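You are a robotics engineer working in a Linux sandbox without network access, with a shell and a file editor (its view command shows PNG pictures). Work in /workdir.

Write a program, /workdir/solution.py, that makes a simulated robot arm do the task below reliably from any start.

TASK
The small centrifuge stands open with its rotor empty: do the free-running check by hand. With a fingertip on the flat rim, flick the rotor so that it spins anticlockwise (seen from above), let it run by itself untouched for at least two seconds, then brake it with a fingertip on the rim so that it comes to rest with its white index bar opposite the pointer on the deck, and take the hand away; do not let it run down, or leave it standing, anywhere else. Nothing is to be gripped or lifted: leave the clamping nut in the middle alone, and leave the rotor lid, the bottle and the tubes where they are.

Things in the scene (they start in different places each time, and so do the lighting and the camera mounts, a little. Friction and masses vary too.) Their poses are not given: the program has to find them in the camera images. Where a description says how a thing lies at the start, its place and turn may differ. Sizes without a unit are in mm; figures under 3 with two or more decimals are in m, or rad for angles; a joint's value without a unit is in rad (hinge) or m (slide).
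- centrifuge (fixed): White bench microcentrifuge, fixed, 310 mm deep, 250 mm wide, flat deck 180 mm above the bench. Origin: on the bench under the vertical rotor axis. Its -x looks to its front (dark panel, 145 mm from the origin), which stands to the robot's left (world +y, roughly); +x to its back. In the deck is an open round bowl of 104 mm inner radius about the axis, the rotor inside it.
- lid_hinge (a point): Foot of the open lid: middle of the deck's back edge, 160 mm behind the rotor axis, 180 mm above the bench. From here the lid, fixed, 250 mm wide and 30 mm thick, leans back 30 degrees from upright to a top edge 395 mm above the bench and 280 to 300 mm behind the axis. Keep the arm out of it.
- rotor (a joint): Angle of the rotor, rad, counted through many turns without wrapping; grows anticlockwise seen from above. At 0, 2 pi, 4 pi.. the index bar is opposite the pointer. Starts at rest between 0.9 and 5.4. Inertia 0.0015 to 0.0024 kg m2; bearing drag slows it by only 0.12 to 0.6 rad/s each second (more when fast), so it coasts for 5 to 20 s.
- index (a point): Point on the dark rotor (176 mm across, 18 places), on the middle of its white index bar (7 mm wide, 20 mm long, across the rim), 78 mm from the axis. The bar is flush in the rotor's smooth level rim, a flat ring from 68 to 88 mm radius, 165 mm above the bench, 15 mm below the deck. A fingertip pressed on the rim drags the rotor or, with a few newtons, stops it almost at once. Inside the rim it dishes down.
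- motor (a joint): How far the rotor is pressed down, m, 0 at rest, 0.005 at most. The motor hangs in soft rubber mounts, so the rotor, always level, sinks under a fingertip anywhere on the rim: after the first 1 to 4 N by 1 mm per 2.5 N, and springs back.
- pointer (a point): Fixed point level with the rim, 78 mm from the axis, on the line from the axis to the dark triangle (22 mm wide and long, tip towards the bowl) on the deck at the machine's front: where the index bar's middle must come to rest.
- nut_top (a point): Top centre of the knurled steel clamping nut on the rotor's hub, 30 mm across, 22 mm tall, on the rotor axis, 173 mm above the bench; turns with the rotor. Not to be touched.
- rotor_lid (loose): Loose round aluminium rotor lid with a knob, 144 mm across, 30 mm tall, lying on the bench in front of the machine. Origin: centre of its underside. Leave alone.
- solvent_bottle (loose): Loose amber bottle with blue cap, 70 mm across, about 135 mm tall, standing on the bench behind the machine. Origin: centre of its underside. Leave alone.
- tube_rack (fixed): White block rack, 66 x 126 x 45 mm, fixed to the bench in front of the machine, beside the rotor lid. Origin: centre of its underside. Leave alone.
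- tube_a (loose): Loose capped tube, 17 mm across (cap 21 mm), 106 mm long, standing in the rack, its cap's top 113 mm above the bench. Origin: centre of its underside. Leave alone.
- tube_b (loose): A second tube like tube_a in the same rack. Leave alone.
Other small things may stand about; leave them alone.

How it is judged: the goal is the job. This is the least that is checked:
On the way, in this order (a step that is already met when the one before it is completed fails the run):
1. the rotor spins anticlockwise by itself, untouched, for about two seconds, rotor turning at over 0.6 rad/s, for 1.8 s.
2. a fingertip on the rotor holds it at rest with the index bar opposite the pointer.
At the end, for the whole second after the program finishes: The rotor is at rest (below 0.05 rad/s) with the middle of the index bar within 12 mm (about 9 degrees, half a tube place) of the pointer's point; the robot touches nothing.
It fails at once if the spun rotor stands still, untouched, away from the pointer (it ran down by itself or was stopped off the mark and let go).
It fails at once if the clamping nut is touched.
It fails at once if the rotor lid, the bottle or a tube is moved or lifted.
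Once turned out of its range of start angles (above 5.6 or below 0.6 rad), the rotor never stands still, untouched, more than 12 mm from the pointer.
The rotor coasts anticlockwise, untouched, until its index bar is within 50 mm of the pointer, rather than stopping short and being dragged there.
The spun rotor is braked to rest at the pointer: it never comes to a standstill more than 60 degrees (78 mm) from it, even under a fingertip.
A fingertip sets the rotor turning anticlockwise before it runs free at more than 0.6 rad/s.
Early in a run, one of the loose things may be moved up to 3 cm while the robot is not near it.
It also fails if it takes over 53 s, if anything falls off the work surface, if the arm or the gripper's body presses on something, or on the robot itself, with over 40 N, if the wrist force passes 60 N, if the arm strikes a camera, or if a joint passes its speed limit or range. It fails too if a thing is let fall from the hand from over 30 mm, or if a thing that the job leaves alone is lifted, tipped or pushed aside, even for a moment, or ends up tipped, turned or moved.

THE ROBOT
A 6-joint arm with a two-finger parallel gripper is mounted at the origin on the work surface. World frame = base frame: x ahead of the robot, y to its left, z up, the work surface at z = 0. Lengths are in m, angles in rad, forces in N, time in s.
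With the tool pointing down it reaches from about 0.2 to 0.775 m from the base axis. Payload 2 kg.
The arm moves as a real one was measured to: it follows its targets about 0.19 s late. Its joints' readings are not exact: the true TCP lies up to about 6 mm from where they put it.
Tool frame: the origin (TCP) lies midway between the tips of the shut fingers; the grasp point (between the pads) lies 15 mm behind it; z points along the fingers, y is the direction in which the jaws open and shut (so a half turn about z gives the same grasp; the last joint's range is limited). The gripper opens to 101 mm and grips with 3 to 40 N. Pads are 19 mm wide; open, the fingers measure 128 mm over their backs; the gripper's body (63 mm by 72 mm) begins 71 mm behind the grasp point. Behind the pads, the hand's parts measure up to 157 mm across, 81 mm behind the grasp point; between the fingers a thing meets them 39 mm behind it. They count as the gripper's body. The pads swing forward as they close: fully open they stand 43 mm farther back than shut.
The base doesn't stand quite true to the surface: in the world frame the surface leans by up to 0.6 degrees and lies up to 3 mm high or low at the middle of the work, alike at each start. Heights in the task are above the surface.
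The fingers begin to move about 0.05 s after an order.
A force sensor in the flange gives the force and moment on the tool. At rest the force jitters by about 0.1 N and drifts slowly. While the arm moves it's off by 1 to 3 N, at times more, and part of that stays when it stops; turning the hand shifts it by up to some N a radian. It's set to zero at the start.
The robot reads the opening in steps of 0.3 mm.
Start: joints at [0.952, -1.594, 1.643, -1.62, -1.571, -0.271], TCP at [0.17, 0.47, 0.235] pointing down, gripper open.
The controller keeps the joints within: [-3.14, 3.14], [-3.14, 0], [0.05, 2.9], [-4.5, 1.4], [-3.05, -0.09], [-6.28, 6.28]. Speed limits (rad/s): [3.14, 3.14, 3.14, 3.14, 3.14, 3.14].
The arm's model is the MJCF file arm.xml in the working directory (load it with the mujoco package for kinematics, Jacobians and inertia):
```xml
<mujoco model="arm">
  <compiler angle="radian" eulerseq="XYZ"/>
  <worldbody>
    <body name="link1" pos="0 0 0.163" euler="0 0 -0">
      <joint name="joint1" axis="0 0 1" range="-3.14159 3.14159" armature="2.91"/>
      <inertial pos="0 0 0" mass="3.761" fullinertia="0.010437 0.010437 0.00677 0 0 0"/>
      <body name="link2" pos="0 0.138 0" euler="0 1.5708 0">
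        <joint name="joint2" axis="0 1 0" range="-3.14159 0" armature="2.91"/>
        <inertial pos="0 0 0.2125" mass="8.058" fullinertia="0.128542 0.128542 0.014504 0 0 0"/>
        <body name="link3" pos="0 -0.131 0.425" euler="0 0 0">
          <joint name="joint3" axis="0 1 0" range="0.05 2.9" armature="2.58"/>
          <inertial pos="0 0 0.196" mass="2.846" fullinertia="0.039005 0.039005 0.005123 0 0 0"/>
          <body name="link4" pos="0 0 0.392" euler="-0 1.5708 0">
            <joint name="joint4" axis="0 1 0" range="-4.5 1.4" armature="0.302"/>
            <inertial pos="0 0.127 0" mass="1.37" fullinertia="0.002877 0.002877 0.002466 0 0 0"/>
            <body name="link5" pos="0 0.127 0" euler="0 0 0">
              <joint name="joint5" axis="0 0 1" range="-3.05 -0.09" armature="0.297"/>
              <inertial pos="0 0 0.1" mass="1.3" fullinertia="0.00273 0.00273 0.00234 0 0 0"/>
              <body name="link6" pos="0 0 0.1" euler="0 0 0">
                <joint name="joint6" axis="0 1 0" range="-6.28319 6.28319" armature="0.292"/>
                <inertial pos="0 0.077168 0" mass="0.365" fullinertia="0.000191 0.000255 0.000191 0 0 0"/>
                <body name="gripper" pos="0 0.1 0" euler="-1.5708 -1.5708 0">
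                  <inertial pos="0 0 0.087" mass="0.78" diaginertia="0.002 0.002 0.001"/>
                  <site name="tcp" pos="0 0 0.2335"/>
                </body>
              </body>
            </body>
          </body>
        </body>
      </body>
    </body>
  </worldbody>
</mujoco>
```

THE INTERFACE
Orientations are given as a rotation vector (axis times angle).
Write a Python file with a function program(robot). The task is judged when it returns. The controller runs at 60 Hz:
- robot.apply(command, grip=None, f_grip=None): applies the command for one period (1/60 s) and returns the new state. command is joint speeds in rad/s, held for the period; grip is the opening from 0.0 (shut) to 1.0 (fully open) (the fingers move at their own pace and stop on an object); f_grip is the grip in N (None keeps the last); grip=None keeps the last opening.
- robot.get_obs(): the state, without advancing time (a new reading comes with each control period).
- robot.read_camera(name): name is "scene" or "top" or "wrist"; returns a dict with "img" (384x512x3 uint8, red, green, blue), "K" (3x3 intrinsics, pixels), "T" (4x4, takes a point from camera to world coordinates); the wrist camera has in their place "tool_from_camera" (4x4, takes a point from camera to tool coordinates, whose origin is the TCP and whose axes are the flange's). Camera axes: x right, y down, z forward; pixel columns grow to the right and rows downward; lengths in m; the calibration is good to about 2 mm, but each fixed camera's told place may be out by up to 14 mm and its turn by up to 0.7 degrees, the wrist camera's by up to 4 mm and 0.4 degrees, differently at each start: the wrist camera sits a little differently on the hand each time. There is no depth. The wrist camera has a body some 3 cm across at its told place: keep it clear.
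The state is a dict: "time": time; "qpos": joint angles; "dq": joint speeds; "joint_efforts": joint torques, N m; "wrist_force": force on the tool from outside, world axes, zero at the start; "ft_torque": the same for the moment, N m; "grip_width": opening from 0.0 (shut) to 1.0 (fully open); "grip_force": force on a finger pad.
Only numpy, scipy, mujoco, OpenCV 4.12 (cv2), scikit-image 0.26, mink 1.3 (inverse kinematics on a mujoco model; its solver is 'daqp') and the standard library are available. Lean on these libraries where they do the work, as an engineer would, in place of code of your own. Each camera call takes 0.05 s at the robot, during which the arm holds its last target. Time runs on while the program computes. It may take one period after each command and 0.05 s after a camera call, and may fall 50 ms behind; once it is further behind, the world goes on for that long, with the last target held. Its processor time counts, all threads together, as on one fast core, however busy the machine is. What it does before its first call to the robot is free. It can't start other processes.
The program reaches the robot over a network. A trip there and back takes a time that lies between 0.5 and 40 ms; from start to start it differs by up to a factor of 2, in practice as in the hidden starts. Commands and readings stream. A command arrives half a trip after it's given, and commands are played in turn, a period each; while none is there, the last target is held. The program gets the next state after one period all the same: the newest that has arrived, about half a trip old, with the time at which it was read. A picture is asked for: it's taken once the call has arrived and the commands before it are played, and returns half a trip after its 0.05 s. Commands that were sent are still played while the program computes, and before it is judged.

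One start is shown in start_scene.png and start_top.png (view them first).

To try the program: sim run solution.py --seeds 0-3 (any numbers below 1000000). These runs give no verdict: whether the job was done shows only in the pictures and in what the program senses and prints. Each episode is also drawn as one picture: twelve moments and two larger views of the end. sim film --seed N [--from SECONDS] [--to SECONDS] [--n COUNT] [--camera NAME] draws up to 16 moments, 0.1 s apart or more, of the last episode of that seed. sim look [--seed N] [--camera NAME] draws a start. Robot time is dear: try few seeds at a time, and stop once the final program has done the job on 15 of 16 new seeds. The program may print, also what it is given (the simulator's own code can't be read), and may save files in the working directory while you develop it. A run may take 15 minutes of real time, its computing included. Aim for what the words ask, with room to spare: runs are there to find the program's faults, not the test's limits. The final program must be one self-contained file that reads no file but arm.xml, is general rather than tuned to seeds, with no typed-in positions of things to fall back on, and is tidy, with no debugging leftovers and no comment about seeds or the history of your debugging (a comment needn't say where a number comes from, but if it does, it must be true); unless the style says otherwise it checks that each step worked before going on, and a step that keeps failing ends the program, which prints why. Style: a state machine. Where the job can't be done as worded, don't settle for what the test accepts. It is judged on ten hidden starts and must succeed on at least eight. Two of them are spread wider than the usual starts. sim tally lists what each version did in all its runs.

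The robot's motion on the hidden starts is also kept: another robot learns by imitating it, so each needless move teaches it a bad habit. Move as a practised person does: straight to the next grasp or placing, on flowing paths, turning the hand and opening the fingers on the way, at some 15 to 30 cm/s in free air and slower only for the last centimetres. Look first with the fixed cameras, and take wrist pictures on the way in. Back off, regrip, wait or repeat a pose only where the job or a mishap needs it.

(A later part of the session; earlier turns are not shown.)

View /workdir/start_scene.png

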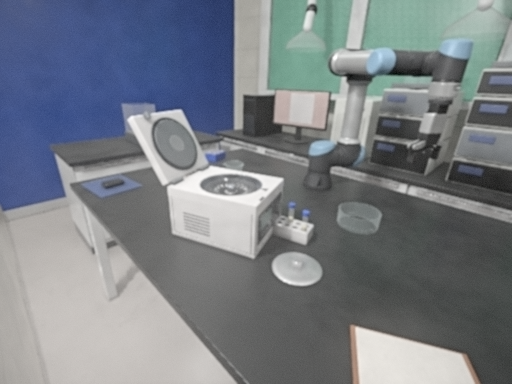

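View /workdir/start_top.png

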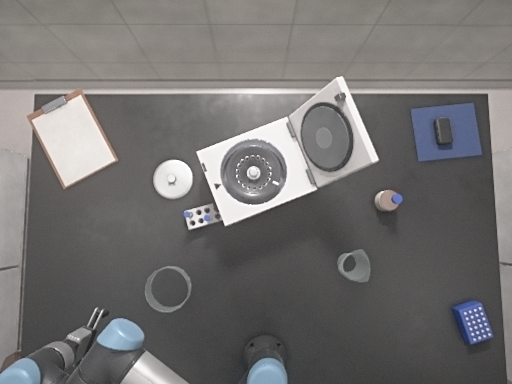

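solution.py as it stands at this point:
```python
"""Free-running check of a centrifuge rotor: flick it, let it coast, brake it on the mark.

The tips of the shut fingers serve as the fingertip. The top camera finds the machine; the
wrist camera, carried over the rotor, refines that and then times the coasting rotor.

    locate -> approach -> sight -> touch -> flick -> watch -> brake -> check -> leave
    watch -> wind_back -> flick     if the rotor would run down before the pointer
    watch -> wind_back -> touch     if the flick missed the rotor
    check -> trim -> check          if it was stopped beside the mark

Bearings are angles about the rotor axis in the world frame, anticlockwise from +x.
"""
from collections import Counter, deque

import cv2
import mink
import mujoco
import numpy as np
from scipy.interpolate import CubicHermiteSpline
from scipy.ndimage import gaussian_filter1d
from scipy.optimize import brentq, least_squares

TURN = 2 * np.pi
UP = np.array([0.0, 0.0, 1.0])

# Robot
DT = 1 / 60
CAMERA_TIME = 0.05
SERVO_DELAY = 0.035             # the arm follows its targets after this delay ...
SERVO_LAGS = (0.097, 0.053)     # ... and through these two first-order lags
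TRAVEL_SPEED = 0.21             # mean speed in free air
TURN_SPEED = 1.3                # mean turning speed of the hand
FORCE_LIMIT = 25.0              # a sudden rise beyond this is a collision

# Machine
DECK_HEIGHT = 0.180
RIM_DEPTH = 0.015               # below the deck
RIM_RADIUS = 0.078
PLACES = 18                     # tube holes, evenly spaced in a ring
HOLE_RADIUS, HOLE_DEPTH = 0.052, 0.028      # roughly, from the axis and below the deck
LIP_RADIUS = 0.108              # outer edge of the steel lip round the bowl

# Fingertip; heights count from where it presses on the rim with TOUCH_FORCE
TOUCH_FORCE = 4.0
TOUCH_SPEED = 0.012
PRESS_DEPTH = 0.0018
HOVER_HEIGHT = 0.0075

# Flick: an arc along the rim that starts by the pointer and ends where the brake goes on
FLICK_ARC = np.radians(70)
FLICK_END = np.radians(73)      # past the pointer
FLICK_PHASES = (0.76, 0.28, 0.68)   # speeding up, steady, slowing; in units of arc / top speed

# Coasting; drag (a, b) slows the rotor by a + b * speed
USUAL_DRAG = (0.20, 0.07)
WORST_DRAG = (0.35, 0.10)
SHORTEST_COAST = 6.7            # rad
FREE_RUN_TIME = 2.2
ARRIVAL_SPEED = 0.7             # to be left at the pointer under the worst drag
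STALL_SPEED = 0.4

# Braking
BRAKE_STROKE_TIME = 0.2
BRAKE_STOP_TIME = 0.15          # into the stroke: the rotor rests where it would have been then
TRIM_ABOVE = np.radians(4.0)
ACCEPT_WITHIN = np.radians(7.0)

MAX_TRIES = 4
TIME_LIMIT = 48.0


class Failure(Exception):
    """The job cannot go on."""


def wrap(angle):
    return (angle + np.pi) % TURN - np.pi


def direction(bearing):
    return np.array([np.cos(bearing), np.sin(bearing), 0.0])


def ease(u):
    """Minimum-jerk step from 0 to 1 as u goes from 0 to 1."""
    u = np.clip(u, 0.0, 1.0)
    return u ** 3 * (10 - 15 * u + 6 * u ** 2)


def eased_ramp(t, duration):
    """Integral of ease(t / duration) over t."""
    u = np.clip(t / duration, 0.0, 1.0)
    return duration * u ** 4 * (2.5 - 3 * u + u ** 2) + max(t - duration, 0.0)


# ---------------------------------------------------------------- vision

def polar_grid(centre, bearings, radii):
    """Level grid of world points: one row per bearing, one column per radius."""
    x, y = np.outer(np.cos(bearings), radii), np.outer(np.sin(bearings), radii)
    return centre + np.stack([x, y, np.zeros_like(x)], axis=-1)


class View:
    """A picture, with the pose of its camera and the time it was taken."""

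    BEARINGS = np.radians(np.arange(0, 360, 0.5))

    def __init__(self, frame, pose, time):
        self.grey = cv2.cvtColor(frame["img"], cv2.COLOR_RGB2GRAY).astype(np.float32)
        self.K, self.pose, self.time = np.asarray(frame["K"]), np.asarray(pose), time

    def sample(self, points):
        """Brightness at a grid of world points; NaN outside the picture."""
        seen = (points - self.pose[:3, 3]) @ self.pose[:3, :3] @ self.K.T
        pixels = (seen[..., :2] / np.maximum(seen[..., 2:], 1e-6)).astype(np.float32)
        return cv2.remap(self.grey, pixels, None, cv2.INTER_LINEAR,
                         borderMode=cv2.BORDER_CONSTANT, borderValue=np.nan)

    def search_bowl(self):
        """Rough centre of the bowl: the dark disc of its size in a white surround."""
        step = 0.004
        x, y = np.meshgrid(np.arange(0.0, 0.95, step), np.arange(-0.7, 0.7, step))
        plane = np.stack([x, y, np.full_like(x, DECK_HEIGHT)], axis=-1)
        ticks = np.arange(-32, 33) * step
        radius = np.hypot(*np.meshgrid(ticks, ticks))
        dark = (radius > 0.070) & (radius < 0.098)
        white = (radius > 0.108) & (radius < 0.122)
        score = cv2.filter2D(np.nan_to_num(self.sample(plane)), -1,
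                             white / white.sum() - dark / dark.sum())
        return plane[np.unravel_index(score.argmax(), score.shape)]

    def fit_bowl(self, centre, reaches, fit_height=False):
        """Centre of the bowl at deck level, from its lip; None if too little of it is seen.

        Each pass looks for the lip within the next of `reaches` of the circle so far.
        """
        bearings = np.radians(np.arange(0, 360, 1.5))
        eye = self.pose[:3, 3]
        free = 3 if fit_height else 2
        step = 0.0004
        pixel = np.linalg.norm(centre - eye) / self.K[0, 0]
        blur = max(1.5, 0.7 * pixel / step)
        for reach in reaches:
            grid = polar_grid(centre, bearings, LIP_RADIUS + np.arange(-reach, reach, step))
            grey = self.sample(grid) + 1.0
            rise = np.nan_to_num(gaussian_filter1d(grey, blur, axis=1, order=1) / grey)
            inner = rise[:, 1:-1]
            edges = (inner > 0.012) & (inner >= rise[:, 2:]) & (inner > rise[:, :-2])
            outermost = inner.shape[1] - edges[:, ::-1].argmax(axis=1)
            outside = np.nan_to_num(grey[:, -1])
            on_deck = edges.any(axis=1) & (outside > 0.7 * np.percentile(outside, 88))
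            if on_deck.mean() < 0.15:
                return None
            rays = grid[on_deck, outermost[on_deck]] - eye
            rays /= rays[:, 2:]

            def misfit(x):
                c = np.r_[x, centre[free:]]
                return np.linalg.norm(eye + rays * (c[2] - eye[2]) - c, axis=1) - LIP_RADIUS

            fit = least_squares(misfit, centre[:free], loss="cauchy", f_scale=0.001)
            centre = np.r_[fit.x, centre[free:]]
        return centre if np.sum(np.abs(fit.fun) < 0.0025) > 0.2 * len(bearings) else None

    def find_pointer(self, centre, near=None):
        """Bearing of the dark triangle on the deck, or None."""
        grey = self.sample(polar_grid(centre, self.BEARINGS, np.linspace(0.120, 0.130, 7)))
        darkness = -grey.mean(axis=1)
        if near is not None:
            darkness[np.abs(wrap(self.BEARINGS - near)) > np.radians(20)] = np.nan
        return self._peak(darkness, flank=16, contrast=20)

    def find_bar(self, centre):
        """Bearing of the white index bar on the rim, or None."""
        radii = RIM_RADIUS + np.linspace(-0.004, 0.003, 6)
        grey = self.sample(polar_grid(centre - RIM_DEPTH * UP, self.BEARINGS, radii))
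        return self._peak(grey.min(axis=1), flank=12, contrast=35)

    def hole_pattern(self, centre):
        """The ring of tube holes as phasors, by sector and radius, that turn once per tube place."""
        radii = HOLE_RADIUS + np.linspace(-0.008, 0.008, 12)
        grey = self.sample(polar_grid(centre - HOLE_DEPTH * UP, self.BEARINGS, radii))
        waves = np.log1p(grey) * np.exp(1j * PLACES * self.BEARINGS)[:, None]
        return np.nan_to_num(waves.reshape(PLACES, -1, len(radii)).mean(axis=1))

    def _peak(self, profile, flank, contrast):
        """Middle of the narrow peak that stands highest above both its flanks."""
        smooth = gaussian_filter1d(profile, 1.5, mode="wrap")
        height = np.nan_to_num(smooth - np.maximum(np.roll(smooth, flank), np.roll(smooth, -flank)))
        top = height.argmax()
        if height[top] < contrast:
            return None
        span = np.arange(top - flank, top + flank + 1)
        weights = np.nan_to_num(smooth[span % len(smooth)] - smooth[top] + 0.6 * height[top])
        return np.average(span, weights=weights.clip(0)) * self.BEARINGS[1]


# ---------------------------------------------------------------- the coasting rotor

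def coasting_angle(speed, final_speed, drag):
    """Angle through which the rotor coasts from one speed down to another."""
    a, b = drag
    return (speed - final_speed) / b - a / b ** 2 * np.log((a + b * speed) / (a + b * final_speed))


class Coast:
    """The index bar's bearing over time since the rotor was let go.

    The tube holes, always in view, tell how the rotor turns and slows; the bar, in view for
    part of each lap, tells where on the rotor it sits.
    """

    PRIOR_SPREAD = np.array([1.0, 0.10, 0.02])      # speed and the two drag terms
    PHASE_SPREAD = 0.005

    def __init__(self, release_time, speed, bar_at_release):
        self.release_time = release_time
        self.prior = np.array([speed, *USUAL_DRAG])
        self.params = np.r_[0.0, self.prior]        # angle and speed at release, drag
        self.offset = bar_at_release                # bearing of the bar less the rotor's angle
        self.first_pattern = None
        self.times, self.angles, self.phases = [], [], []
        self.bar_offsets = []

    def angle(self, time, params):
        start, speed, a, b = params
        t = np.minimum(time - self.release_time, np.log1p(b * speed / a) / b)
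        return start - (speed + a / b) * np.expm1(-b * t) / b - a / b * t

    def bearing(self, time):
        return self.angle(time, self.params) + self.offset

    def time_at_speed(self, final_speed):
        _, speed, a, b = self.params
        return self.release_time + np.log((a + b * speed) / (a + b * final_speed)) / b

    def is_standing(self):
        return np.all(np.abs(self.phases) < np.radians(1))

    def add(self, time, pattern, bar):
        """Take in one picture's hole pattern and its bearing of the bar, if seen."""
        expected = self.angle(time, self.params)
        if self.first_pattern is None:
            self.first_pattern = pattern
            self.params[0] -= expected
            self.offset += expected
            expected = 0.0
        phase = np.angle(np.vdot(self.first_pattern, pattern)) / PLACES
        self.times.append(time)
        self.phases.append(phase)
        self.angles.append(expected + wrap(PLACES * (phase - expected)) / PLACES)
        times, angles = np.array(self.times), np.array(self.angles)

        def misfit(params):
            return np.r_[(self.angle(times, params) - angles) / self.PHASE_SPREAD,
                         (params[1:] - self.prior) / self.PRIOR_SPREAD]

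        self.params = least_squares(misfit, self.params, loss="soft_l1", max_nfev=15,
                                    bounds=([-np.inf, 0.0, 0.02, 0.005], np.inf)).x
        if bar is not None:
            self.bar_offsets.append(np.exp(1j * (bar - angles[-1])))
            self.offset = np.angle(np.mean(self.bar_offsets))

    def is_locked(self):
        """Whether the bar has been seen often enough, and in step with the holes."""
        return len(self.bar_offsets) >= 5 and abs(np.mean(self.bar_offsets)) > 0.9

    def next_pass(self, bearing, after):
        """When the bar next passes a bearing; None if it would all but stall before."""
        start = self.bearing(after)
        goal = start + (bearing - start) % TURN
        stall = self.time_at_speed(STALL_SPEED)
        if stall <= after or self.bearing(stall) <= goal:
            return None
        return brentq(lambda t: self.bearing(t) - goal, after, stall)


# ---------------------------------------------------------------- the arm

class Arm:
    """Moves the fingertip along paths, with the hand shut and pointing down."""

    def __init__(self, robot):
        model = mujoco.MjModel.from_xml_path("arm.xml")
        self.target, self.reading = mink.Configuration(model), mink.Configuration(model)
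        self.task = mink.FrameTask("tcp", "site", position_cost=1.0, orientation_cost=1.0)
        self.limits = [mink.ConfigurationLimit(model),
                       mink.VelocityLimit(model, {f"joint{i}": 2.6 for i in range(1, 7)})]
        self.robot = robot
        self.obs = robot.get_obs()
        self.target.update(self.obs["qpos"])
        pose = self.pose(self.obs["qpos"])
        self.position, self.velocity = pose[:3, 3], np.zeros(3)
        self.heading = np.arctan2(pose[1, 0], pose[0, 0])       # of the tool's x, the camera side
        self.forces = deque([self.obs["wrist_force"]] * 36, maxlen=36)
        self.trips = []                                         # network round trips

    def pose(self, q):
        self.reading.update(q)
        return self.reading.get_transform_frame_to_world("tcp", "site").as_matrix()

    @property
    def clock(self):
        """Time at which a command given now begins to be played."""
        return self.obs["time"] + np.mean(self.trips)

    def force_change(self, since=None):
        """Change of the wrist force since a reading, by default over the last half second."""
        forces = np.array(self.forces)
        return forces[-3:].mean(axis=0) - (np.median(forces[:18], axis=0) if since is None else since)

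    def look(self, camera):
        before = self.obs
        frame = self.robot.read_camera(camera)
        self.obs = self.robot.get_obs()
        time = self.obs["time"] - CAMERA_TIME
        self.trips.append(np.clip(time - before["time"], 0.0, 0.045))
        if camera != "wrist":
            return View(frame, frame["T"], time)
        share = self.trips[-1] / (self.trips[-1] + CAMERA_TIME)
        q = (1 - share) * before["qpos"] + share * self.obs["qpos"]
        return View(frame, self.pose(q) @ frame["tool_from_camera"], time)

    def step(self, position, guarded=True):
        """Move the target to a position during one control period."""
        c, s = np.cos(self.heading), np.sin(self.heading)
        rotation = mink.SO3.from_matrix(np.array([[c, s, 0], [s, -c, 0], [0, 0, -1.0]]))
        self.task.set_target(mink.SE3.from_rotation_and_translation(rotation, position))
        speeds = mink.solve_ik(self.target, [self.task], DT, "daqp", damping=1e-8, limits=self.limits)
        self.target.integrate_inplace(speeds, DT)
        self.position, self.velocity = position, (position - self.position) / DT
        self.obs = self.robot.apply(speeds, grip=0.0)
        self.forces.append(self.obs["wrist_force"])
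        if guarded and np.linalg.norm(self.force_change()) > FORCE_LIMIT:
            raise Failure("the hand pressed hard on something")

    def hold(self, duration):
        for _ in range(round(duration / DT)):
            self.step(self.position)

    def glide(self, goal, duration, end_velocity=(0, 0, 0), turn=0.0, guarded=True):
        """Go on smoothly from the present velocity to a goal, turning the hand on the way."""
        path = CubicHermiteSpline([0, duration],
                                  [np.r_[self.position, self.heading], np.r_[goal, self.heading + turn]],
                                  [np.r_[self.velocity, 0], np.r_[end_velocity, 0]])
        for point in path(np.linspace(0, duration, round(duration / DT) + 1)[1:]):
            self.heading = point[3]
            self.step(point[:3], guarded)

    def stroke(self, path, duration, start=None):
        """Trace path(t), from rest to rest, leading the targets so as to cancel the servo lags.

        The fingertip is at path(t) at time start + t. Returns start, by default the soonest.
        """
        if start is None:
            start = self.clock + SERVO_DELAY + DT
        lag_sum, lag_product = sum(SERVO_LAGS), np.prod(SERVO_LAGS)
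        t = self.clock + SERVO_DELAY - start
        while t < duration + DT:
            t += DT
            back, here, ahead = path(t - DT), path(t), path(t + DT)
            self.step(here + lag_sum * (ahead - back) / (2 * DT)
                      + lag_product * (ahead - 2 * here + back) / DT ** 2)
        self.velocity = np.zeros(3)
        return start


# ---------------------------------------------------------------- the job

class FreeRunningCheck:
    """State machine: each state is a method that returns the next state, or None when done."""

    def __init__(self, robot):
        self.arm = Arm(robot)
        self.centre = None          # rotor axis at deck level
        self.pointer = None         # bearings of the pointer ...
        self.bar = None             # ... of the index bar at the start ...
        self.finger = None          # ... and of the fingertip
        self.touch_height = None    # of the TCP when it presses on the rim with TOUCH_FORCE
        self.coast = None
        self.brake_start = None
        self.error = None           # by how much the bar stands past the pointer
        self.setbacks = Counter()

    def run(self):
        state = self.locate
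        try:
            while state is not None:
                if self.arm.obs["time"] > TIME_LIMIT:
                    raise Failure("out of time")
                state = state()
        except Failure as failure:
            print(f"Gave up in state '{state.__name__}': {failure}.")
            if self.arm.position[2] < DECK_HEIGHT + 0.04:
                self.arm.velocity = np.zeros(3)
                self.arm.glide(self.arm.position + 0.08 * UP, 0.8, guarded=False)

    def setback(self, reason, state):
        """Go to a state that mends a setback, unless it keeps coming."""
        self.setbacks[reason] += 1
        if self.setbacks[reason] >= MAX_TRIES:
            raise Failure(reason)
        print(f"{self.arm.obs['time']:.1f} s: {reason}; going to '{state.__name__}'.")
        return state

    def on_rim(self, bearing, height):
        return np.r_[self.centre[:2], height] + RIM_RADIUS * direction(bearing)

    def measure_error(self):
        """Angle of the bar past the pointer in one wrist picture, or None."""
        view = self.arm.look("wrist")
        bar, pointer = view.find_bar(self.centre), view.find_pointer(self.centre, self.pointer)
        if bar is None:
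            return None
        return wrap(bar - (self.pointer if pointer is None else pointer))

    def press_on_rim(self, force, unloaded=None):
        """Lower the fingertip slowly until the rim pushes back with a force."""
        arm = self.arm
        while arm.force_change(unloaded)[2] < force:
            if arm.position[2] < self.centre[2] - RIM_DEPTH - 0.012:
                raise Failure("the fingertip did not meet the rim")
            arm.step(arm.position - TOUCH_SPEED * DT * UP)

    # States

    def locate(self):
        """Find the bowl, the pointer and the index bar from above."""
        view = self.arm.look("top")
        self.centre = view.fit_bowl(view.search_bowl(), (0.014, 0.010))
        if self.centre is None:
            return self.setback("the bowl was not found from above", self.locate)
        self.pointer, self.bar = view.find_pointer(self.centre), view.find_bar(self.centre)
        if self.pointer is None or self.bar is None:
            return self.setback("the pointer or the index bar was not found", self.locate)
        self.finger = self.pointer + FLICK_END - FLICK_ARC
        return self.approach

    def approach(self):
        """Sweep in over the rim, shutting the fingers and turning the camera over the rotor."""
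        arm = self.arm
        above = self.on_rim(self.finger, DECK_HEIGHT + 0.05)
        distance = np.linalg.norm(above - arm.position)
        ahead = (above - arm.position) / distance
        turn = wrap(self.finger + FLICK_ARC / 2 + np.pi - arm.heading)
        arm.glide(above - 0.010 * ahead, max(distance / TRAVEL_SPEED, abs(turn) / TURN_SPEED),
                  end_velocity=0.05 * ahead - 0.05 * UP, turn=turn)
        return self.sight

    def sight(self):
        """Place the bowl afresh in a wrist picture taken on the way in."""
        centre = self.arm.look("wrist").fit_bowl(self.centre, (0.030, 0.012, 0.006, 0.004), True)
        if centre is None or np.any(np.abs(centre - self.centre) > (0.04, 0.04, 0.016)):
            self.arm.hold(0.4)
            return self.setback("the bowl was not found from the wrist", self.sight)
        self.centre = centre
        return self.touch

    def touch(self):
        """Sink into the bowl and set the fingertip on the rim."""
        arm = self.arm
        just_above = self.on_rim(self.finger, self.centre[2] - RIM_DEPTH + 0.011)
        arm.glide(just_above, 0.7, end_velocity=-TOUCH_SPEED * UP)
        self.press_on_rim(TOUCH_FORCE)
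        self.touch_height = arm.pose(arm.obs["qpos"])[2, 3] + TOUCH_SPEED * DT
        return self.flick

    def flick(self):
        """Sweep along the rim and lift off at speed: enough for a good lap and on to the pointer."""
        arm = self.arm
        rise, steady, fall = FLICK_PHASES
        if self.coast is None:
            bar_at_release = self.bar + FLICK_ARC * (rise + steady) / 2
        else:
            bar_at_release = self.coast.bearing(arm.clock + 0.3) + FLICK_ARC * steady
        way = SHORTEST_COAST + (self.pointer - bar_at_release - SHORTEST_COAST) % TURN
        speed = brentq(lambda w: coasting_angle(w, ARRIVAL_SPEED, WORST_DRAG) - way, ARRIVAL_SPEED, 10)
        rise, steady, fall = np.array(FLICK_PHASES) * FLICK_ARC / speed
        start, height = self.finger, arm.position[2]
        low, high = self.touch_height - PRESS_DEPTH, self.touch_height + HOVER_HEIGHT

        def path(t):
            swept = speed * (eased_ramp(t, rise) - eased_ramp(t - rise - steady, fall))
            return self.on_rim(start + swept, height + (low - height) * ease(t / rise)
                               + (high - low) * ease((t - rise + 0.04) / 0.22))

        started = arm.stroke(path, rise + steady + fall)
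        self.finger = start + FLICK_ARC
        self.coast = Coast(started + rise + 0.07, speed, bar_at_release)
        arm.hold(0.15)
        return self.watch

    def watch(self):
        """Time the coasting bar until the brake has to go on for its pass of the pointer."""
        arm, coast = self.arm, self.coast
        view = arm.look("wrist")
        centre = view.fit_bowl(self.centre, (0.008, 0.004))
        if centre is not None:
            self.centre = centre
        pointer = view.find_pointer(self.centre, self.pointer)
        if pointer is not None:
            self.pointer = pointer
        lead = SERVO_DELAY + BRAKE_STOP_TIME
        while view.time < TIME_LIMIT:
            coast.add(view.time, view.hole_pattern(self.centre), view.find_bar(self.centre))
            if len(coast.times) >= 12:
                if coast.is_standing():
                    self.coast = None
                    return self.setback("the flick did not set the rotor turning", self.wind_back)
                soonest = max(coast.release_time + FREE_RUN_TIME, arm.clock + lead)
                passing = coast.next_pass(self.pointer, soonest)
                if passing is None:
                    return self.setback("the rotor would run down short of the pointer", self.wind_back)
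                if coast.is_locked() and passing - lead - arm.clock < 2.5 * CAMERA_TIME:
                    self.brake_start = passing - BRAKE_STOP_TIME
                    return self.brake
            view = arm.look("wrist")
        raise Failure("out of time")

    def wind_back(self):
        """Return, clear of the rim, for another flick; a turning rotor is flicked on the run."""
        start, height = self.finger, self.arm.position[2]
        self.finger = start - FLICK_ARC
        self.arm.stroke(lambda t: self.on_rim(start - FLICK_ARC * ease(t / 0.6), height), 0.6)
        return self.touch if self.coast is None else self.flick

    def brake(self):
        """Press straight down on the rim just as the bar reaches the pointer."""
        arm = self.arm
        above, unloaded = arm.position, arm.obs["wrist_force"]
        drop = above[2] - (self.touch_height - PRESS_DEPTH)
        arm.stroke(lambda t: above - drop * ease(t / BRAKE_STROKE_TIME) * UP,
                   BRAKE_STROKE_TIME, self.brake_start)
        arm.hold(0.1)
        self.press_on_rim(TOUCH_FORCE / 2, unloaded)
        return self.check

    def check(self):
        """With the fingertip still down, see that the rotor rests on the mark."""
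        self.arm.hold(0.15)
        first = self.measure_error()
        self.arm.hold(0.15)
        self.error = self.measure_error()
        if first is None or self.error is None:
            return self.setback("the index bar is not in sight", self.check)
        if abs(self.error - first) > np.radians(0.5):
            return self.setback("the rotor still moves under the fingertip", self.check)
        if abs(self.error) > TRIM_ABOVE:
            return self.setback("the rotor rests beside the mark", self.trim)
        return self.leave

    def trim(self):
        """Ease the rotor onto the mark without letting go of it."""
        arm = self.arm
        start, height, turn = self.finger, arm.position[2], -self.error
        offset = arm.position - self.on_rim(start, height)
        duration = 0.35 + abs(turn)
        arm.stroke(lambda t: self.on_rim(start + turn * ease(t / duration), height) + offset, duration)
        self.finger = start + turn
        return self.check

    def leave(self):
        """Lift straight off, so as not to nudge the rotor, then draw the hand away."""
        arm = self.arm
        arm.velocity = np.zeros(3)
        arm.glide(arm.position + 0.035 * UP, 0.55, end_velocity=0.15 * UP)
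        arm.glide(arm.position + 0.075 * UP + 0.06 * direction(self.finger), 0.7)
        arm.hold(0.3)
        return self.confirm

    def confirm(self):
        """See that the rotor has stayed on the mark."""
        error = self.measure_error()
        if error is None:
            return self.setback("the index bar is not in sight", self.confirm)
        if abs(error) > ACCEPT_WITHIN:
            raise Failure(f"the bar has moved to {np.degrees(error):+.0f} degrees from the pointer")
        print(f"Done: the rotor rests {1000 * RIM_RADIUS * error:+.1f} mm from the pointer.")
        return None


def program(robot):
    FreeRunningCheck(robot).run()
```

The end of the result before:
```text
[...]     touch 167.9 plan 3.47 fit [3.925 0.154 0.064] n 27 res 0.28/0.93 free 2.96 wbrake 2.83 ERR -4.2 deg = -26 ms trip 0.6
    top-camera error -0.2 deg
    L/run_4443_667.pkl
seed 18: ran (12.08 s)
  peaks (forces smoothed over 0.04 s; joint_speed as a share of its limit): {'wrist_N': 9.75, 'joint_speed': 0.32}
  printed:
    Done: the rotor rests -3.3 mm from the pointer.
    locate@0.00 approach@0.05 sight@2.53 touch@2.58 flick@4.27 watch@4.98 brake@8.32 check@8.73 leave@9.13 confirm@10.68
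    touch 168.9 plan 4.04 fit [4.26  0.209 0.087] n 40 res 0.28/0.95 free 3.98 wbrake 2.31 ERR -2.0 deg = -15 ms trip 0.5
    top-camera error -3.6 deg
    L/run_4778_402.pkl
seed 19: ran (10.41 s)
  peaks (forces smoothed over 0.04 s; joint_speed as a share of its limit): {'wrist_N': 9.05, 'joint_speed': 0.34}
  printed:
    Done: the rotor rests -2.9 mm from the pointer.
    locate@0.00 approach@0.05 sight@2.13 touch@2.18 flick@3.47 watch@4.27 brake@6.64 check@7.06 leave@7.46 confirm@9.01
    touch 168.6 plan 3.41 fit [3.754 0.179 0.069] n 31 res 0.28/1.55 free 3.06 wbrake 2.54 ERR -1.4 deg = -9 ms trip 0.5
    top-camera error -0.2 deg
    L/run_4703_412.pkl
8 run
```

```bash
cd /workdir; sed -i 's/BRAKE_STOP_TIME = 0.15  /BRAKE_STOP_TIME = 0.135 /' solution.py; cat solution.py devtail.py > dev.py
for f in f1 f2; do (cat dev.py; sed -n '/^def FAULT/,$p' $f.py) > tmp.py; mv tmp.py $f.py; done
(sim run f1.py --seeds 6; sim run f2.py --seeds 21) 2>&1 | grep -v -e drawn -e "\[('loc"; sed -n '1,70p;/^class FreeRunningCheck/,$p' solution.py
```

```text
seed 6: ran (13.32 s)
  peaks (forces smoothed over 0.04 s; joint_speed as a share of its limit): {'wrist_N': 8.33, 'joint_speed': 0.22}
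  printed:
    Done: the rotor rests +2.1 mm from the pointer.
    locate@0.00 approach@0.05 sight@2.42 touch@2.47 flick@4.10 watch@5.47 brake@9.56 check@9.97 leave@10.38 confirm@11.93
    touch 167.7 plan 1.79 fit [2.    0.158 0.075] n 48 res 0.08/1.05 free 5.00 wbrake 0.71 ERR 2.1 deg = 50 ms trip 0.5
    top-camera error 3.6 deg
    L/run_4369_417.pkl
1 run
seed 21: ran (15.07 s)
  peaks (forces smoothed over 0.04 s; joint_speed as a share of its limit): {'wrist_N': 10.53, 'joint_speed': 0.25}
  printed:
    5.1 s: the flick did not set the rotor turning; going to 'wind_back'.
    11.0 s: the rotor rests beside the mark; going to 'trim'.
    Done: the rotor rests +1.6 mm from the pointer.
    locate@0.00 approach@0.05 sight@2.85 touch@2.90 flick@3.60 watch@4.47 wind_back@5.08 touch@5.71 flick@7.34 watch@8.21 brake@10.19 check@10.62 trim@11.03 check@11.71 leave@12.11 confirm@13.66
    touch 168.2 plan 3.09 fit [3.434 0.186 0.071] n 22 res 0.36/0.34 free 2.84 wbrake 2.32 ERR -16.9 deg = -127 ms trip 0.9
    top-camera error 0.4 deg
    L/run_4706_488.pkl
1 run
"""Free-running check of a centrifuge rotor: flick it, let it coast, brake it on the mark.

The tips of the shut fingers serve as the fingertip. The top camera finds the machine; the
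wrist camera, carried over the rotor, refines that and then times the coasting rotor.

    locate -> approach -> sight -> touch -> flick -> watch -> brake -> check -> leave
    watch -> wind_back -> flick     if the rotor would run down before the pointer
    watch -> wind_back -> touch     if the flick missed the rotor
    check -> trim -> check          if it was stopped beside the mark

Bearings are angles about the rotor axis in the world frame, anticlockwise from +x.
"""
from collections import Counter, deque

import cv2
import mink
import mujoco
import numpy as np
from scipy.interpolate import CubicHermiteSpline
from scipy.ndimage import gaussian_filter1d
from scipy.optimize import brentq, least_squares

TURN = 2 * np.pi
UP = np.array([0.0, 0.0, 1.0])

# Robot
DT = 1 / 60
CAMERA_TIME = 0.05
SERVO_DELAY = 0.035             # the arm follows its targets after this delay ...
SERVO_LAGS = (0.097, 0.053)     # ... and through these two first-order lags
TRAVEL_SPEED = 0.21             # mean speed in free air
TURN_SPEED = 1.3                # mean turning speed of the hand
FORCE_LIMIT = 25.0              # a sudden rise beyond this is a collision

# Machine
DECK_HEIGHT = 0.180
RIM_DEPTH = 0.015               # below the deck
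RIM_RADIUS = 0.078
PLACES = 18                     # tube holes, evenly spaced in a ring
HOLE_RADIUS, HOLE_DEPTH = 0.052, 0.028      # roughly, from the axis and below the deck
LIP_RADIUS = 0.108              # outer edge of the steel lip round the bowl

# Fingertip; heights count from where it presses on the rim with TOUCH_FORCE
TOUCH_FORCE = 4.0
TOUCH_SPEED = 0.012
PRESS_DEPTH = 0.0018
HOVER_HEIGHT = 0.0075

# Flick: an arc along the rim that starts by the pointer and ends where the brake goes on
FLICK_ARC = np.radians(70)
FLICK_END = np.radians(73)      # past the pointer
FLICK_PHASES = (0.76, 0.28, 0.68)   # speeding up, steady, slowing; in units of arc / top speed

# Coasting; drag (a, b) slows the rotor by a + b * speed
USUAL_DRAG = (0.20, 0.07)
WORST_DRAG = (0.35, 0.10)
SHORTEST_COAST = 6.7            # rad
FREE_RUN_TIME = 2.2
ARRIVAL_SPEED = 0.7             # to be left at the pointer under the worst drag
STALL_SPEED = 0.4

# Braking
BRAKE_STROKE_TIME = 0.2
BRAKE_STOP_TIME = 0.135         # into the stroke: the rotor rests where it would have been then
TRIM_ABOVE = np.radians(4.0)
ACCEPT_WITHIN = np.radians(7.0)

MAX_TRIES = 4
TIME_LIMIT = 48.0

class FreeRunningCheck:
    """State machine: each state is a method that returns the next state, or None when done."""

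    def __init__(self, robot):
        self.arm = Arm(robot)
        self.centre = None          # rotor axis at deck level
        self.pointer = None         # bearings of the pointer ...
        self.bar = None             # ... of the index bar at the start ...
        self.finger = None          # ... and of the fingertip
        self.touch_height = None    # of the TCP when it presses on the rim with TOUCH_FORCE
        self.coast = None
        self.brake_start = None
        self.error = None           # by how much the bar stands past the pointer
        self.setbacks = Counter()

    def run(self):
        state = self.locate
        try:
            while state is not None:
                if self.arm.obs["time"] > TIME_LIMIT:
                    raise Failure("out of time")
                state = state()
        except Failure as failure:
            print(f"Gave up in state '{state.__name__}': {failure}.")
            if self.arm.position[2] < DECK_HEIGHT + 0.04:
                self.arm.velocity = np.zeros(3)
                self.arm.glide(self.arm.position + 0.08 * UP, 0.8, guarded=False)

    def setback(self, reason, state):
        """Go to a state that mends a setback, unless it keeps coming."""
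        self.setbacks[reason] += 1
        if self.setbacks[reason] >= MAX_TRIES:
            raise Failure(reason)
        print(f"{self.arm.obs['time']:.1f} s: {reason}; going to '{state.__name__}'.")
        return state

    def on_rim(self, bearing, height):
        return np.r_[self.centre[:2], height] + RIM_RADIUS * direction(bearing)

    def measure_error(self):
        """Angle of the bar past the pointer in one wrist picture, or None."""
        view = self.arm.look("wrist")
        bar, pointer = view.find_bar(self.centre), view.find_pointer(self.centre, self.pointer)
        if bar is None:
            return None
        return wrap(bar - (self.pointer if pointer is None else pointer))

    def press_on_rim(self, force, unloaded=None):
        """Lower the fingertip slowly until the rim pushes back with a force."""
        arm = self.arm
        while arm.force_change(unloaded)[2] < force:
            if arm.position[2] < self.centre[2] - RIM_DEPTH - 0.012:
                raise Failure("the fingertip did not meet the rim")
            arm.step(arm.position - TOUCH_SPEED * DT * UP)

    # States

    def locate(self):
        """Find the bowl, the pointer and the index bar from above."""
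        view = self.arm.look("top")
        self.centre = view.fit_bowl(view.search_bowl(), (0.014, 0.010))
        if self.centre is None:
            return self.setback("the bowl was not found from above", self.locate)
        self.pointer, self.bar = view.find_pointer(self.centre), view.find_bar(self.centre)
        if self.pointer is None or self.bar is None:
            return self.setback("the pointer or the index bar was not found", self.locate)
        self.finger = self.pointer + FLICK_END - FLICK_ARC
        return self.approach

    def approach(self):
        """Sweep in over the rim, shutting the fingers and turning the camera over the rotor."""
        arm = self.arm
        above = self.on_rim(self.finger, DECK_HEIGHT + 0.05)
        distance = np.linalg.norm(above - arm.position)
        ahead = (above - arm.position) / distance
        turn = wrap(self.finger + FLICK_ARC / 2 + np.pi - arm.heading)
        arm.glide(above - 0.010 * ahead, max(distance / TRAVEL_SPEED, abs(turn) / TURN_SPEED),
                  end_velocity=0.05 * ahead - 0.05 * UP, turn=turn)
        return self.sight

    def sight(self):
        """Place the bowl afresh in a wrist picture taken on the way in."""
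        centre = self.arm.look("wrist").fit_bowl(self.centre, (0.030, 0.012, 0.006, 0.004), True)
        if centre is None or np.any(np.abs(centre - self.centre) > (0.04, 0.04, 0.016)):
            self.arm.hold(0.4)
            return self.setback("the bowl was not found from the wrist", self.sight)
        self.centre = centre
        return self.touch

    def touch(self):
        """Sink into the bowl and set the fingertip on the rim."""
        arm = self.arm
        just_above = self.on_rim(self.finger, self.centre[2] - RIM_DEPTH + 0.011)
        arm.glide(just_above, 0.7, end_velocity=-TOUCH_SPEED * UP)
        self.press_on_rim(TOUCH_FORCE)
        self.touch_height = arm.pose(arm.obs["qpos"])[2, 3] + TOUCH_SPEED * DT
        return self.flick

    def flick(self):
        """Sweep along the rim and lift off at speed: enough for a good lap and on to the pointer."""
        arm = self.arm
        rise, steady, fall = FLICK_PHASES
        if self.coast is None:
            bar_at_release = self.bar + FLICK_ARC * (rise + steady) / 2
        else:
            bar_at_release = self.coast.bearing(arm.clock + 0.3) + FLICK_ARC * steady
        way = SHORTEST_COAST + (self.pointer - bar_at_release - SHORTEST_COAST) % TURN
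        speed = brentq(lambda w: coasting_angle(w, ARRIVAL_SPEED, WORST_DRAG) - way, ARRIVAL_SPEED, 10)
        rise, steady, fall = np.array(FLICK_PHASES) * FLICK_ARC / speed
        start, height = self.finger, arm.position[2]
        low, high = self.touch_height - PRESS_DEPTH, self.touch_height + HOVER_HEIGHT

        def path(t):
            swept = speed * (eased_ramp(t, rise) - eased_ramp(t - rise - steady, fall))
            return self.on_rim(start + swept, height + (low - height) * ease(t / rise)
                               + (high - low) * ease((t - rise + 0.04) / 0.22))

        started = arm.stroke(path, rise + steady + fall)
        self.finger = start + FLICK_ARC
        self.coast = Coast(started + rise + 0.07, speed, bar_at_release)
        arm.hold(0.15)
        return self.watch

    def watch(self):
        """Time the coasting bar until the brake has to go on for its pass of the pointer."""
        arm, coast = self.arm, self.coast
        view = arm.look("wrist")
        centre = view.fit_bowl(self.centre, (0.008, 0.004))
        if centre is not None:
            self.centre = centre
        pointer = view.find_pointer(self.centre, self.pointer)
        if pointer is not None:
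            self.pointer = pointer
        lead = SERVO_DELAY + BRAKE_STOP_TIME
        while view.time < TIME_LIMIT:
            coast.add(view.time, view.hole_pattern(self.centre), view.find_bar(self.centre))
            if len(coast.times) >= 12:
                if coast.is_standing():
                    self.coast = None
                    return self.setback("the flick did not set the rotor turning", self.wind_back)
                soonest = max(coast.release_time + FREE_RUN_TIME, arm.clock + lead)
                passing = coast.next_pass(self.pointer, soonest)
                if passing is None:
                    return self.setback("the rotor would run down short of the pointer", self.wind_back)
                if coast.is_locked() and passing - lead - arm.clock < 2.5 * CAMERA_TIME:
                    self.brake_start = passing - BRAKE_STOP_TIME
                    return self.brake
            view = arm.look("wrist")
        raise Failure("out of time")

    def wind_back(self):
        """Return, clear of the rim, for another flick; a turning rotor is flicked on the run."""
        start, height = self.finger, self.arm.position[2]
        self.finger = start - FLICK_ARC
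        self.arm.stroke(lambda t: self.on_rim(start - FLICK_ARC * ease(t / 0.6), height), 0.6)
        return self.touch if self.coast is None else self.flick

    def brake(self):
        """Press straight down on the rim just as the bar reaches the pointer."""
        arm = self.arm
        above, unloaded = arm.position, arm.obs["wrist_force"]
        drop = above[2] - (self.touch_height - PRESS_DEPTH)
        arm.stroke(lambda t: above - drop * ease(t / BRAKE_STROKE_TIME) * UP,
                   BRAKE_STROKE_TIME, self.brake_start)
        arm.hold(0.1)
        self.press_on_rim(TOUCH_FORCE / 2, unloaded)
        return self.check

    def check(self):
        """With the fingertip still down, see that the rotor rests on the mark."""
        self.arm.hold(0.15)
        first = self.measure_error()
        self.arm.hold(0.15)
        self.error = self.measure_error()
        if first is None or self.error is None:
            return self.setback("the index bar is not in sight", self.check)
        if abs(self.error - first) > np.radians(0.5):
            return self.setback("the rotor still moves under the fingertip", self.check)
        if abs(self.error) > TRIM_ABOVE:
            return self.setback("the rotor rests beside the mark", self.trim)
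        return self.leave

    def trim(self):
        """Ease the rotor onto the mark without letting go of it."""
        arm = self.arm
        start, height, turn = self.finger, arm.position[2], -self.error
        offset = arm.position - self.on_rim(start, height)
        duration = 0.35 + abs(turn)
        arm.stroke(lambda t: self.on_rim(start + turn * ease(t / duration), height) + offset, duration)
        self.finger = start + turn
        return self.check

    def leave(self):
        """Lift straight off, so as not to nudge the rotor, then draw the hand away."""
        arm = self.arm
        arm.velocity = np.zeros(3)
        arm.glide(arm.position + 0.035 * UP, 0.55, end_velocity=0.15 * UP)
        arm.glide(arm.position + 0.075 * UP + 0.06 * direction(self.finger), 0.7)
        arm.hold(0.3)
        return self.confirm

    def confirm(self):
        """See that the rotor has stayed on the mark."""
        error = self.measure_error()
        if error is None:
            return self.setback("the index bar is not in sight", self.confirm)
        if abs(error) > ACCEPT_WITHIN:
            raise Failure(f"the bar has moved to {np.degrees(error):+.0f} degrees from the pointer")
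        print(f"Done: the rotor rests {1000 * RIM_RADIUS * error:+.1f} mm from the pointer.")
        return None


def program(robot):
    FreeRunningCheck(robot).run()
```

```bash
cd /workdir; sed -i 's/-> check -> leave$/-> check -> leave -> confirm/' solution.py; sim run f1.py --seeds 10 2>&1 | grep -v -e drawn -e "\[('loc"
```

```bash
cd /workdir; sim run solution.py --seeds 100-115 2>&1 | grep -v printed: | sed 's/(forces smoothed.*limit)//'
```

```text
seed 10: ran (15.72 s)
  peaks (forces smoothed over 0.04 s; joint_speed as a share of its limit): {'wrist_N': 8.03, 'joint_speed': 0.29}
  printed:
    6.1 s: the rotor would run down short of the pointer; going to 'wind_back'.
    11.8 s: the rotor rests beside the mark; going to 'trim'.
    Done: the rotor rests -0.9 mm from the pointer.
    locate@0.00 approach@0.05 sight@2.67 touch@2.72 flick@3.88 watch@5.45 wind_back@6.06 flick@6.69 watch@7.42 brake@11.01 check@11.43 trim@11.82 check@12.36 leave@12.76 confirm@14.31
    touch 169.4 plan 3.84 fit [3.728 0.178 0.083] n 41 res 0.27/1.55 free 4.14 wbrake 2.02 ERR 8.1 deg = 70 ms trip 0.5
    top-camera error 2.1 deg
    L/run_4416_232.pkl
1 run
```

```text
seed 100: ran (11.93 s)
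  peaks : {'wrist_N': 9.03, 'joint_speed': 0.27}
    Done: the rotor rests -0.3 mm from the pointer.
seed 101: ran (11.01 s)
  peaks : {'wrist_N': 9.19, 'joint_speed': 0.22}
    Done: the rotor rests -1.5 mm from the pointer.
seed 102: ran (10.17 s, 0.08 s of it while the program computed)
  peaks : {'wrist_N': 9.3, 'joint_speed': 0.25}
    Done: the rotor rests -1.4 mm from the pointer.
seed 103: ran (10.87 s)
  peaks : {'wrist_N': 8.49, 'joint_speed': 0.21}
    Done: the rotor rests -2.3 mm from the pointer.
seed 104: ran (11.16 s)
  peaks : {'wrist_N': 8.61, 'joint_speed': 0.27}
    Done: the rotor rests +1.0 mm from the pointer.
seed 105: ran (10.55 s, 0.06 s of it while the program computed)
  peaks : {'wrist_N': 8.81, 'joint_speed': 0.33}
    Done: the rotor rests +1.0 mm from the pointer.
seed 106: ran (11.72 s)
  peaks : {'wrist_N': 10.35, 'joint_speed': 0.26}
    Done: the rotor rests -1.2 mm from the pointer.
seed 107: ran (10.57 s)
  peaks : {'wrist_N': 8.97, 'joint_speed': 0.26}
    Done: the rotor rests -1.2 mm from the pointer.
seed 108: ran (11.29 s)
  peaks : {'wrist_N': 9.67, 'joint_speed': 0.23}
    Done: the rotor rests -1.4 mm from the pointer.
seed 109: ran (10.86 s)
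  peaks : {'wrist_N': 8.73, 'joint_speed': 0.3}
    Done: the rotor rests +0.4 mm from the pointer.
seed 110: ran (11.3 s)
  peaks : {'wrist_N': 9.13, 'joint_speed': 0.3}
    Done: the rotor rests -0.8 mm from the pointer.
seed 111: ran (10.17 s)
  peaks : {'wrist_N': 8.85, 'joint_speed': 0.25}
    Done: the rotor rests -1.1 mm from the pointer.
seed 112: ran (10.81 s)
  peaks : {'wrist_N': 9.01, 'joint_speed': 0.32}
    Done: the rotor rests +2.7 mm from the pointer.
seed 113: ran (10.5 s)
  peaks : {'wrist_N': 9.64, 'joint_speed': 0.2}
    Done: the rotor rests -0.5 mm from the pointer.
seed 114: ran (10.37 s)
  peaks : {'wrist_N': 8.38, 'joint_speed': 0.22}
    Done: the rotor rests +0.8 mm from the pointer.
seed 115: ran (10.07 s)
  peaks : {'wrist_N': 9.55, 'joint_speed': 0.3}
    Done: the rotor rests +0.7 mm from the pointer.
seed 100 drawn, picture: /workdir/pics/film_53_100.png
seed 101 drawn, picture: /workdir/pics/film_53_101.png
seed 102 drawn, picture: /workdir/pics/film_53_102.png
seed 103 drawn, picture: /workdir/pics/film_53_103.png
seed 104 drawn, picture: /workdir/pics/film_53_104.png
seed 105 drawn, picture: /workdir/pics/film_53_105.png
seed 106 drawn, picture: /workdir/pics/film_53_106.png
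seed 107 drawn, picture: /workdir/pics/film_53_107.png
seed 108 drawn, picture: /workdir/pics/film_53_108.png
seed 109 drawn, picture: /workdir/pics/film_53_109.png
seed 110 drawn, picture: /workdir/pics/film_53_110.png
seed 111 drawn, picture: /workdir/pics/film_53_111.png
seed 112 drawn, picture: /workdir/pics/film_53_112.png
seed 113 drawn, picture: /workdir/pics/film_53_113.png
seed 114 drawn, picture: /workdir/pics/film_53_114.png
seed 115 drawn, picture: /workdir/pics/film_53_115.png
16 run
```

```bash
cd /workdir; python3 - <<'E'
import cv2,numpy as np
ims=[]
for s in range(100,116):
    im=cv2.imread(f'pics/film_53_{s}.png'); ims.append(cv2.resize(np.hstack([im[675:975,0:350],im[745:1045,720:1070]]),None,fx=.72,fy=.72,interpolation=cv2.INTER_AREA))
cv2.imwrite('a.png',np.vstack([np.hstack(ims[i:i+4]) for i in range(0,16,4)]))
E
sim tally; sim film --seed 112 --from 3.4 --to 9 --n 16 --camera wrist
```

View /workdir/a.png

```text
version 1, grab.py: 6 runs, on seeds 0-5; peak wrist force 0 N, highest fall 0 mm, largest shift of a thing to be left alone 0 mm
version 2, ex1.py: 2 runs, on seeds 0-1; peak wrist force 1 N, highest fall 0 mm, largest shift of a thing to be left alone 0 mm
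version 3, ex2.py: 4 runs, on seeds 0-3; peak wrist force 11 N, highest fall 0 mm, largest shift of a thing to be left alone 0 mm
version 4, dev.py: 4 runs, on seeds 0-3; peak wrist force 9 N, highest fall 0 mm, largest shift of a thing to be left alone 0 mm
version 5, dev.py: 6 runs, on seeds 4-9; peak wrist force 8 N, highest fall 0 mm, largest shift of a thing to be left alone 0 mm
version 6, f1.py: 2 runs, on seeds 10-11; peak wrist force 8 N, highest fall 0 mm, largest shift of a thing to be left alone 0 mm
version 7, f2.py: 2 runs, on seeds 12-13; peak wrist force 9 N, highest fall 0 mm, largest shift of a thing to be left alone 0 mm
version 8, dev.py: 8 runs, on seeds 6,10,14-19; peak wrist force 10 N, highest fall 0 mm, largest shift of a thing to be left alone 0 mm
version 9, f1.py: 2 runs, on seeds 6,10; peak wrist force 8 N, highest fall 0 mm, largest shift of a thing to be left alone 0 mm
version 10, f2.py: 1 runs, on seeds 21; peak wrist force 10 N, highest fall 0 mm, largest shift of a thing to be left alone 0 mm
version 11, solution.py as it stands: 16 runs, on seeds 100-115; peak wrist force 10 N, highest fall 0 mm, largest shift of a thing to be left alone 0 mm
picture: /workdir/pics/part_1_112.png
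```

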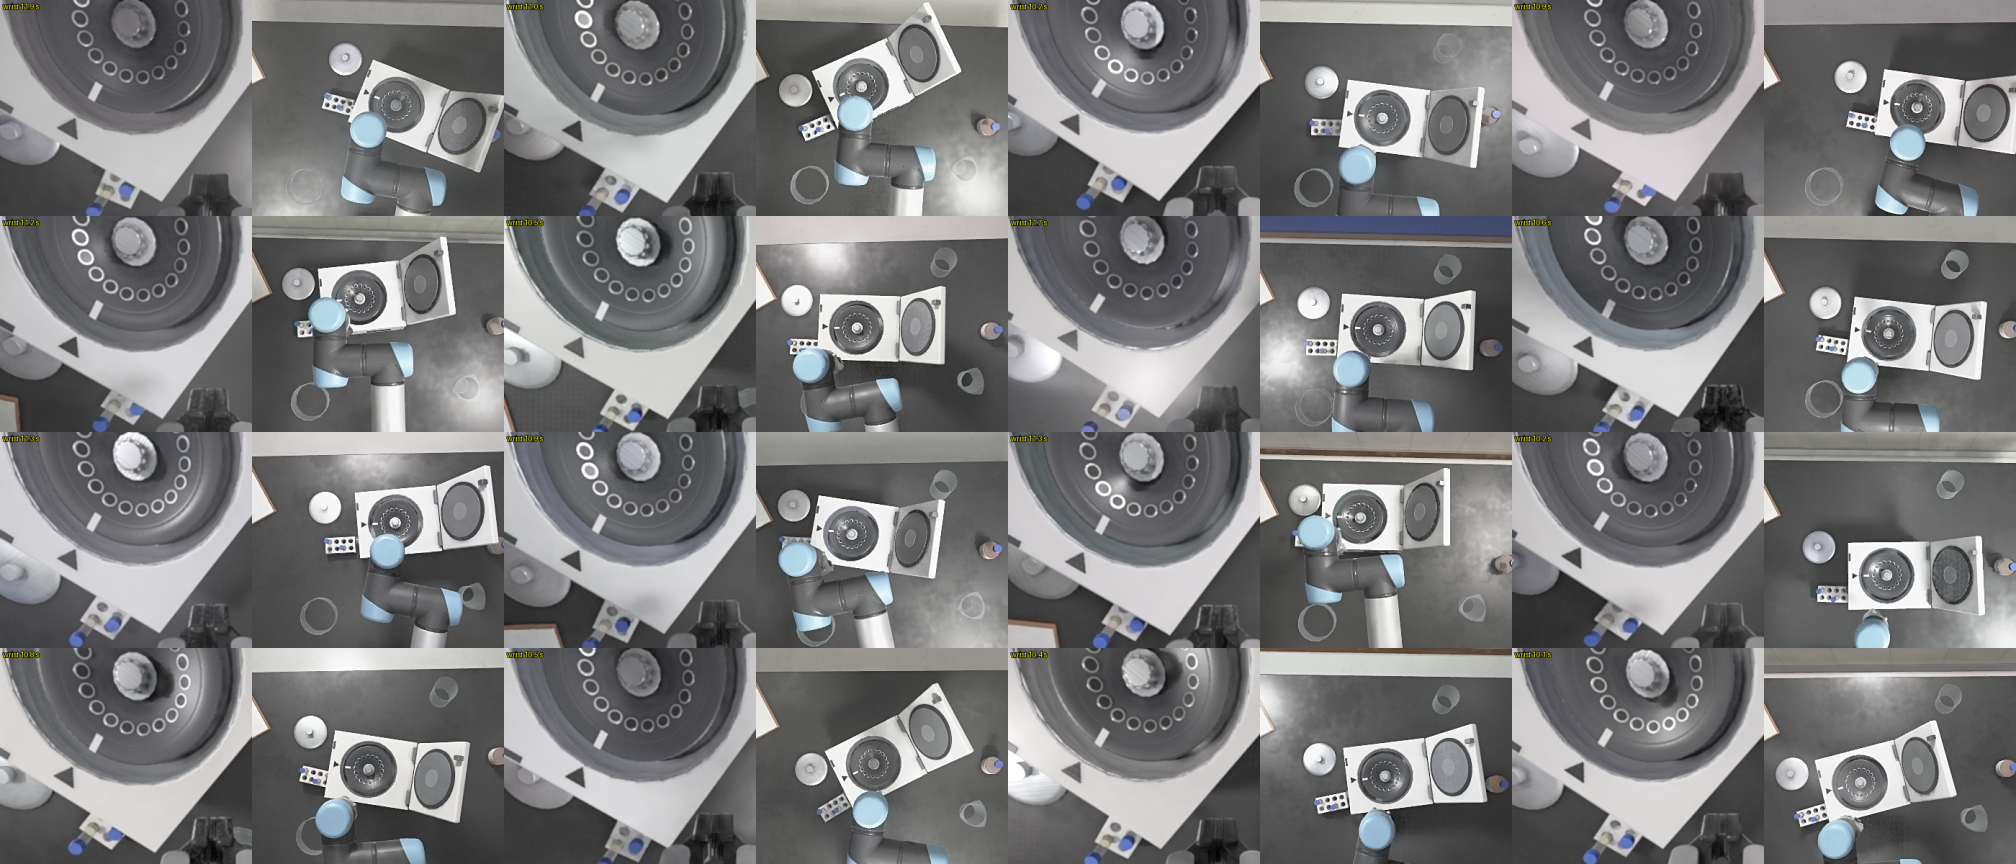

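View /workdir/pics/part_1_112.png

```bash
cd /workdir; rm -rf L d __pycache__ a.png b.png c.png p.png grab.py v.py per.py armlib.py ex1*.py ex2*.py plot.py rec.py t.py t2.py t3.py w.py w2.py dev.py devtail.py f1.py f2.py; ls; sim tally | tail -1
```

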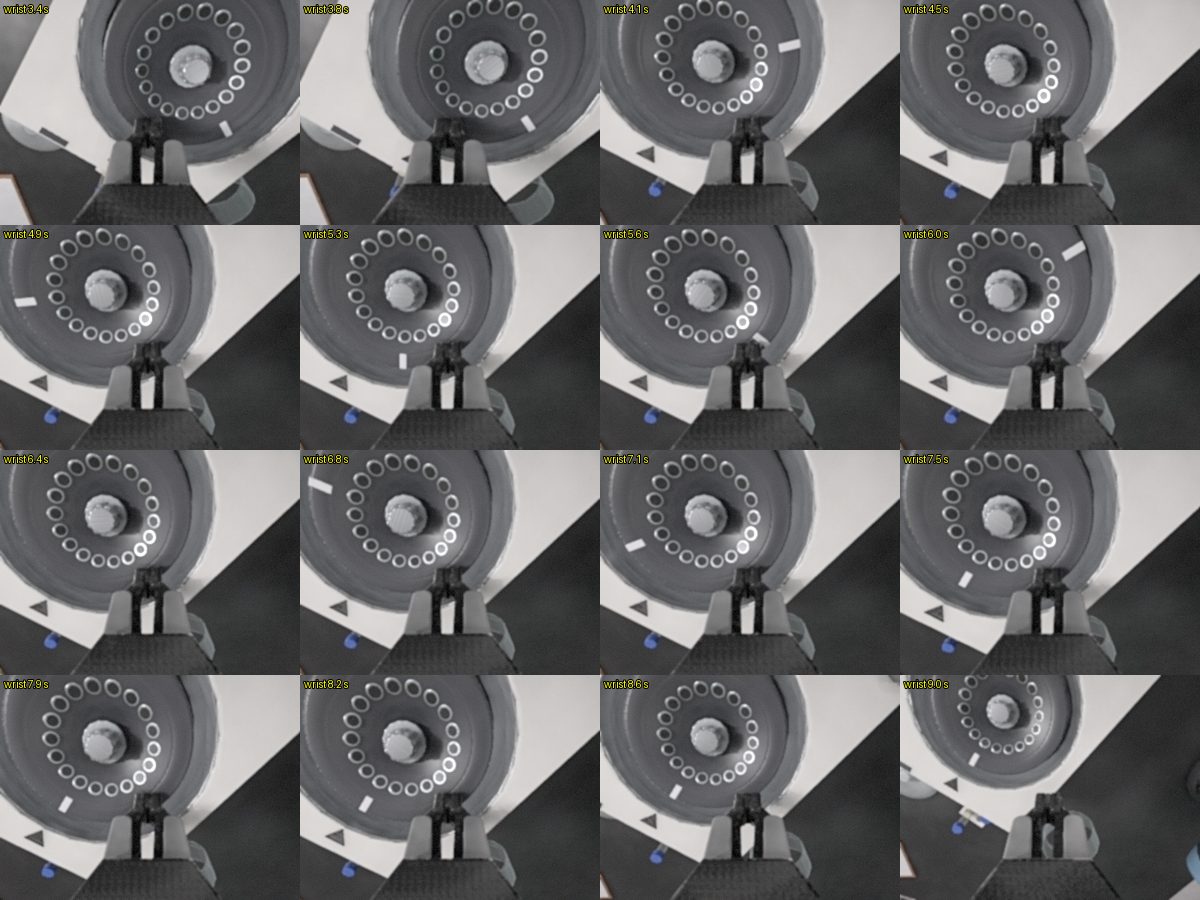

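```text
arm.xml
pics
solution.py
start_scene.png
start_top.png
version 11, solution.py as it stands: 16 runs, on seeds 100-115; peak wrist force 10 N, highest fall 0 mm, largest shift of a thing to be left alone 0 mm
```

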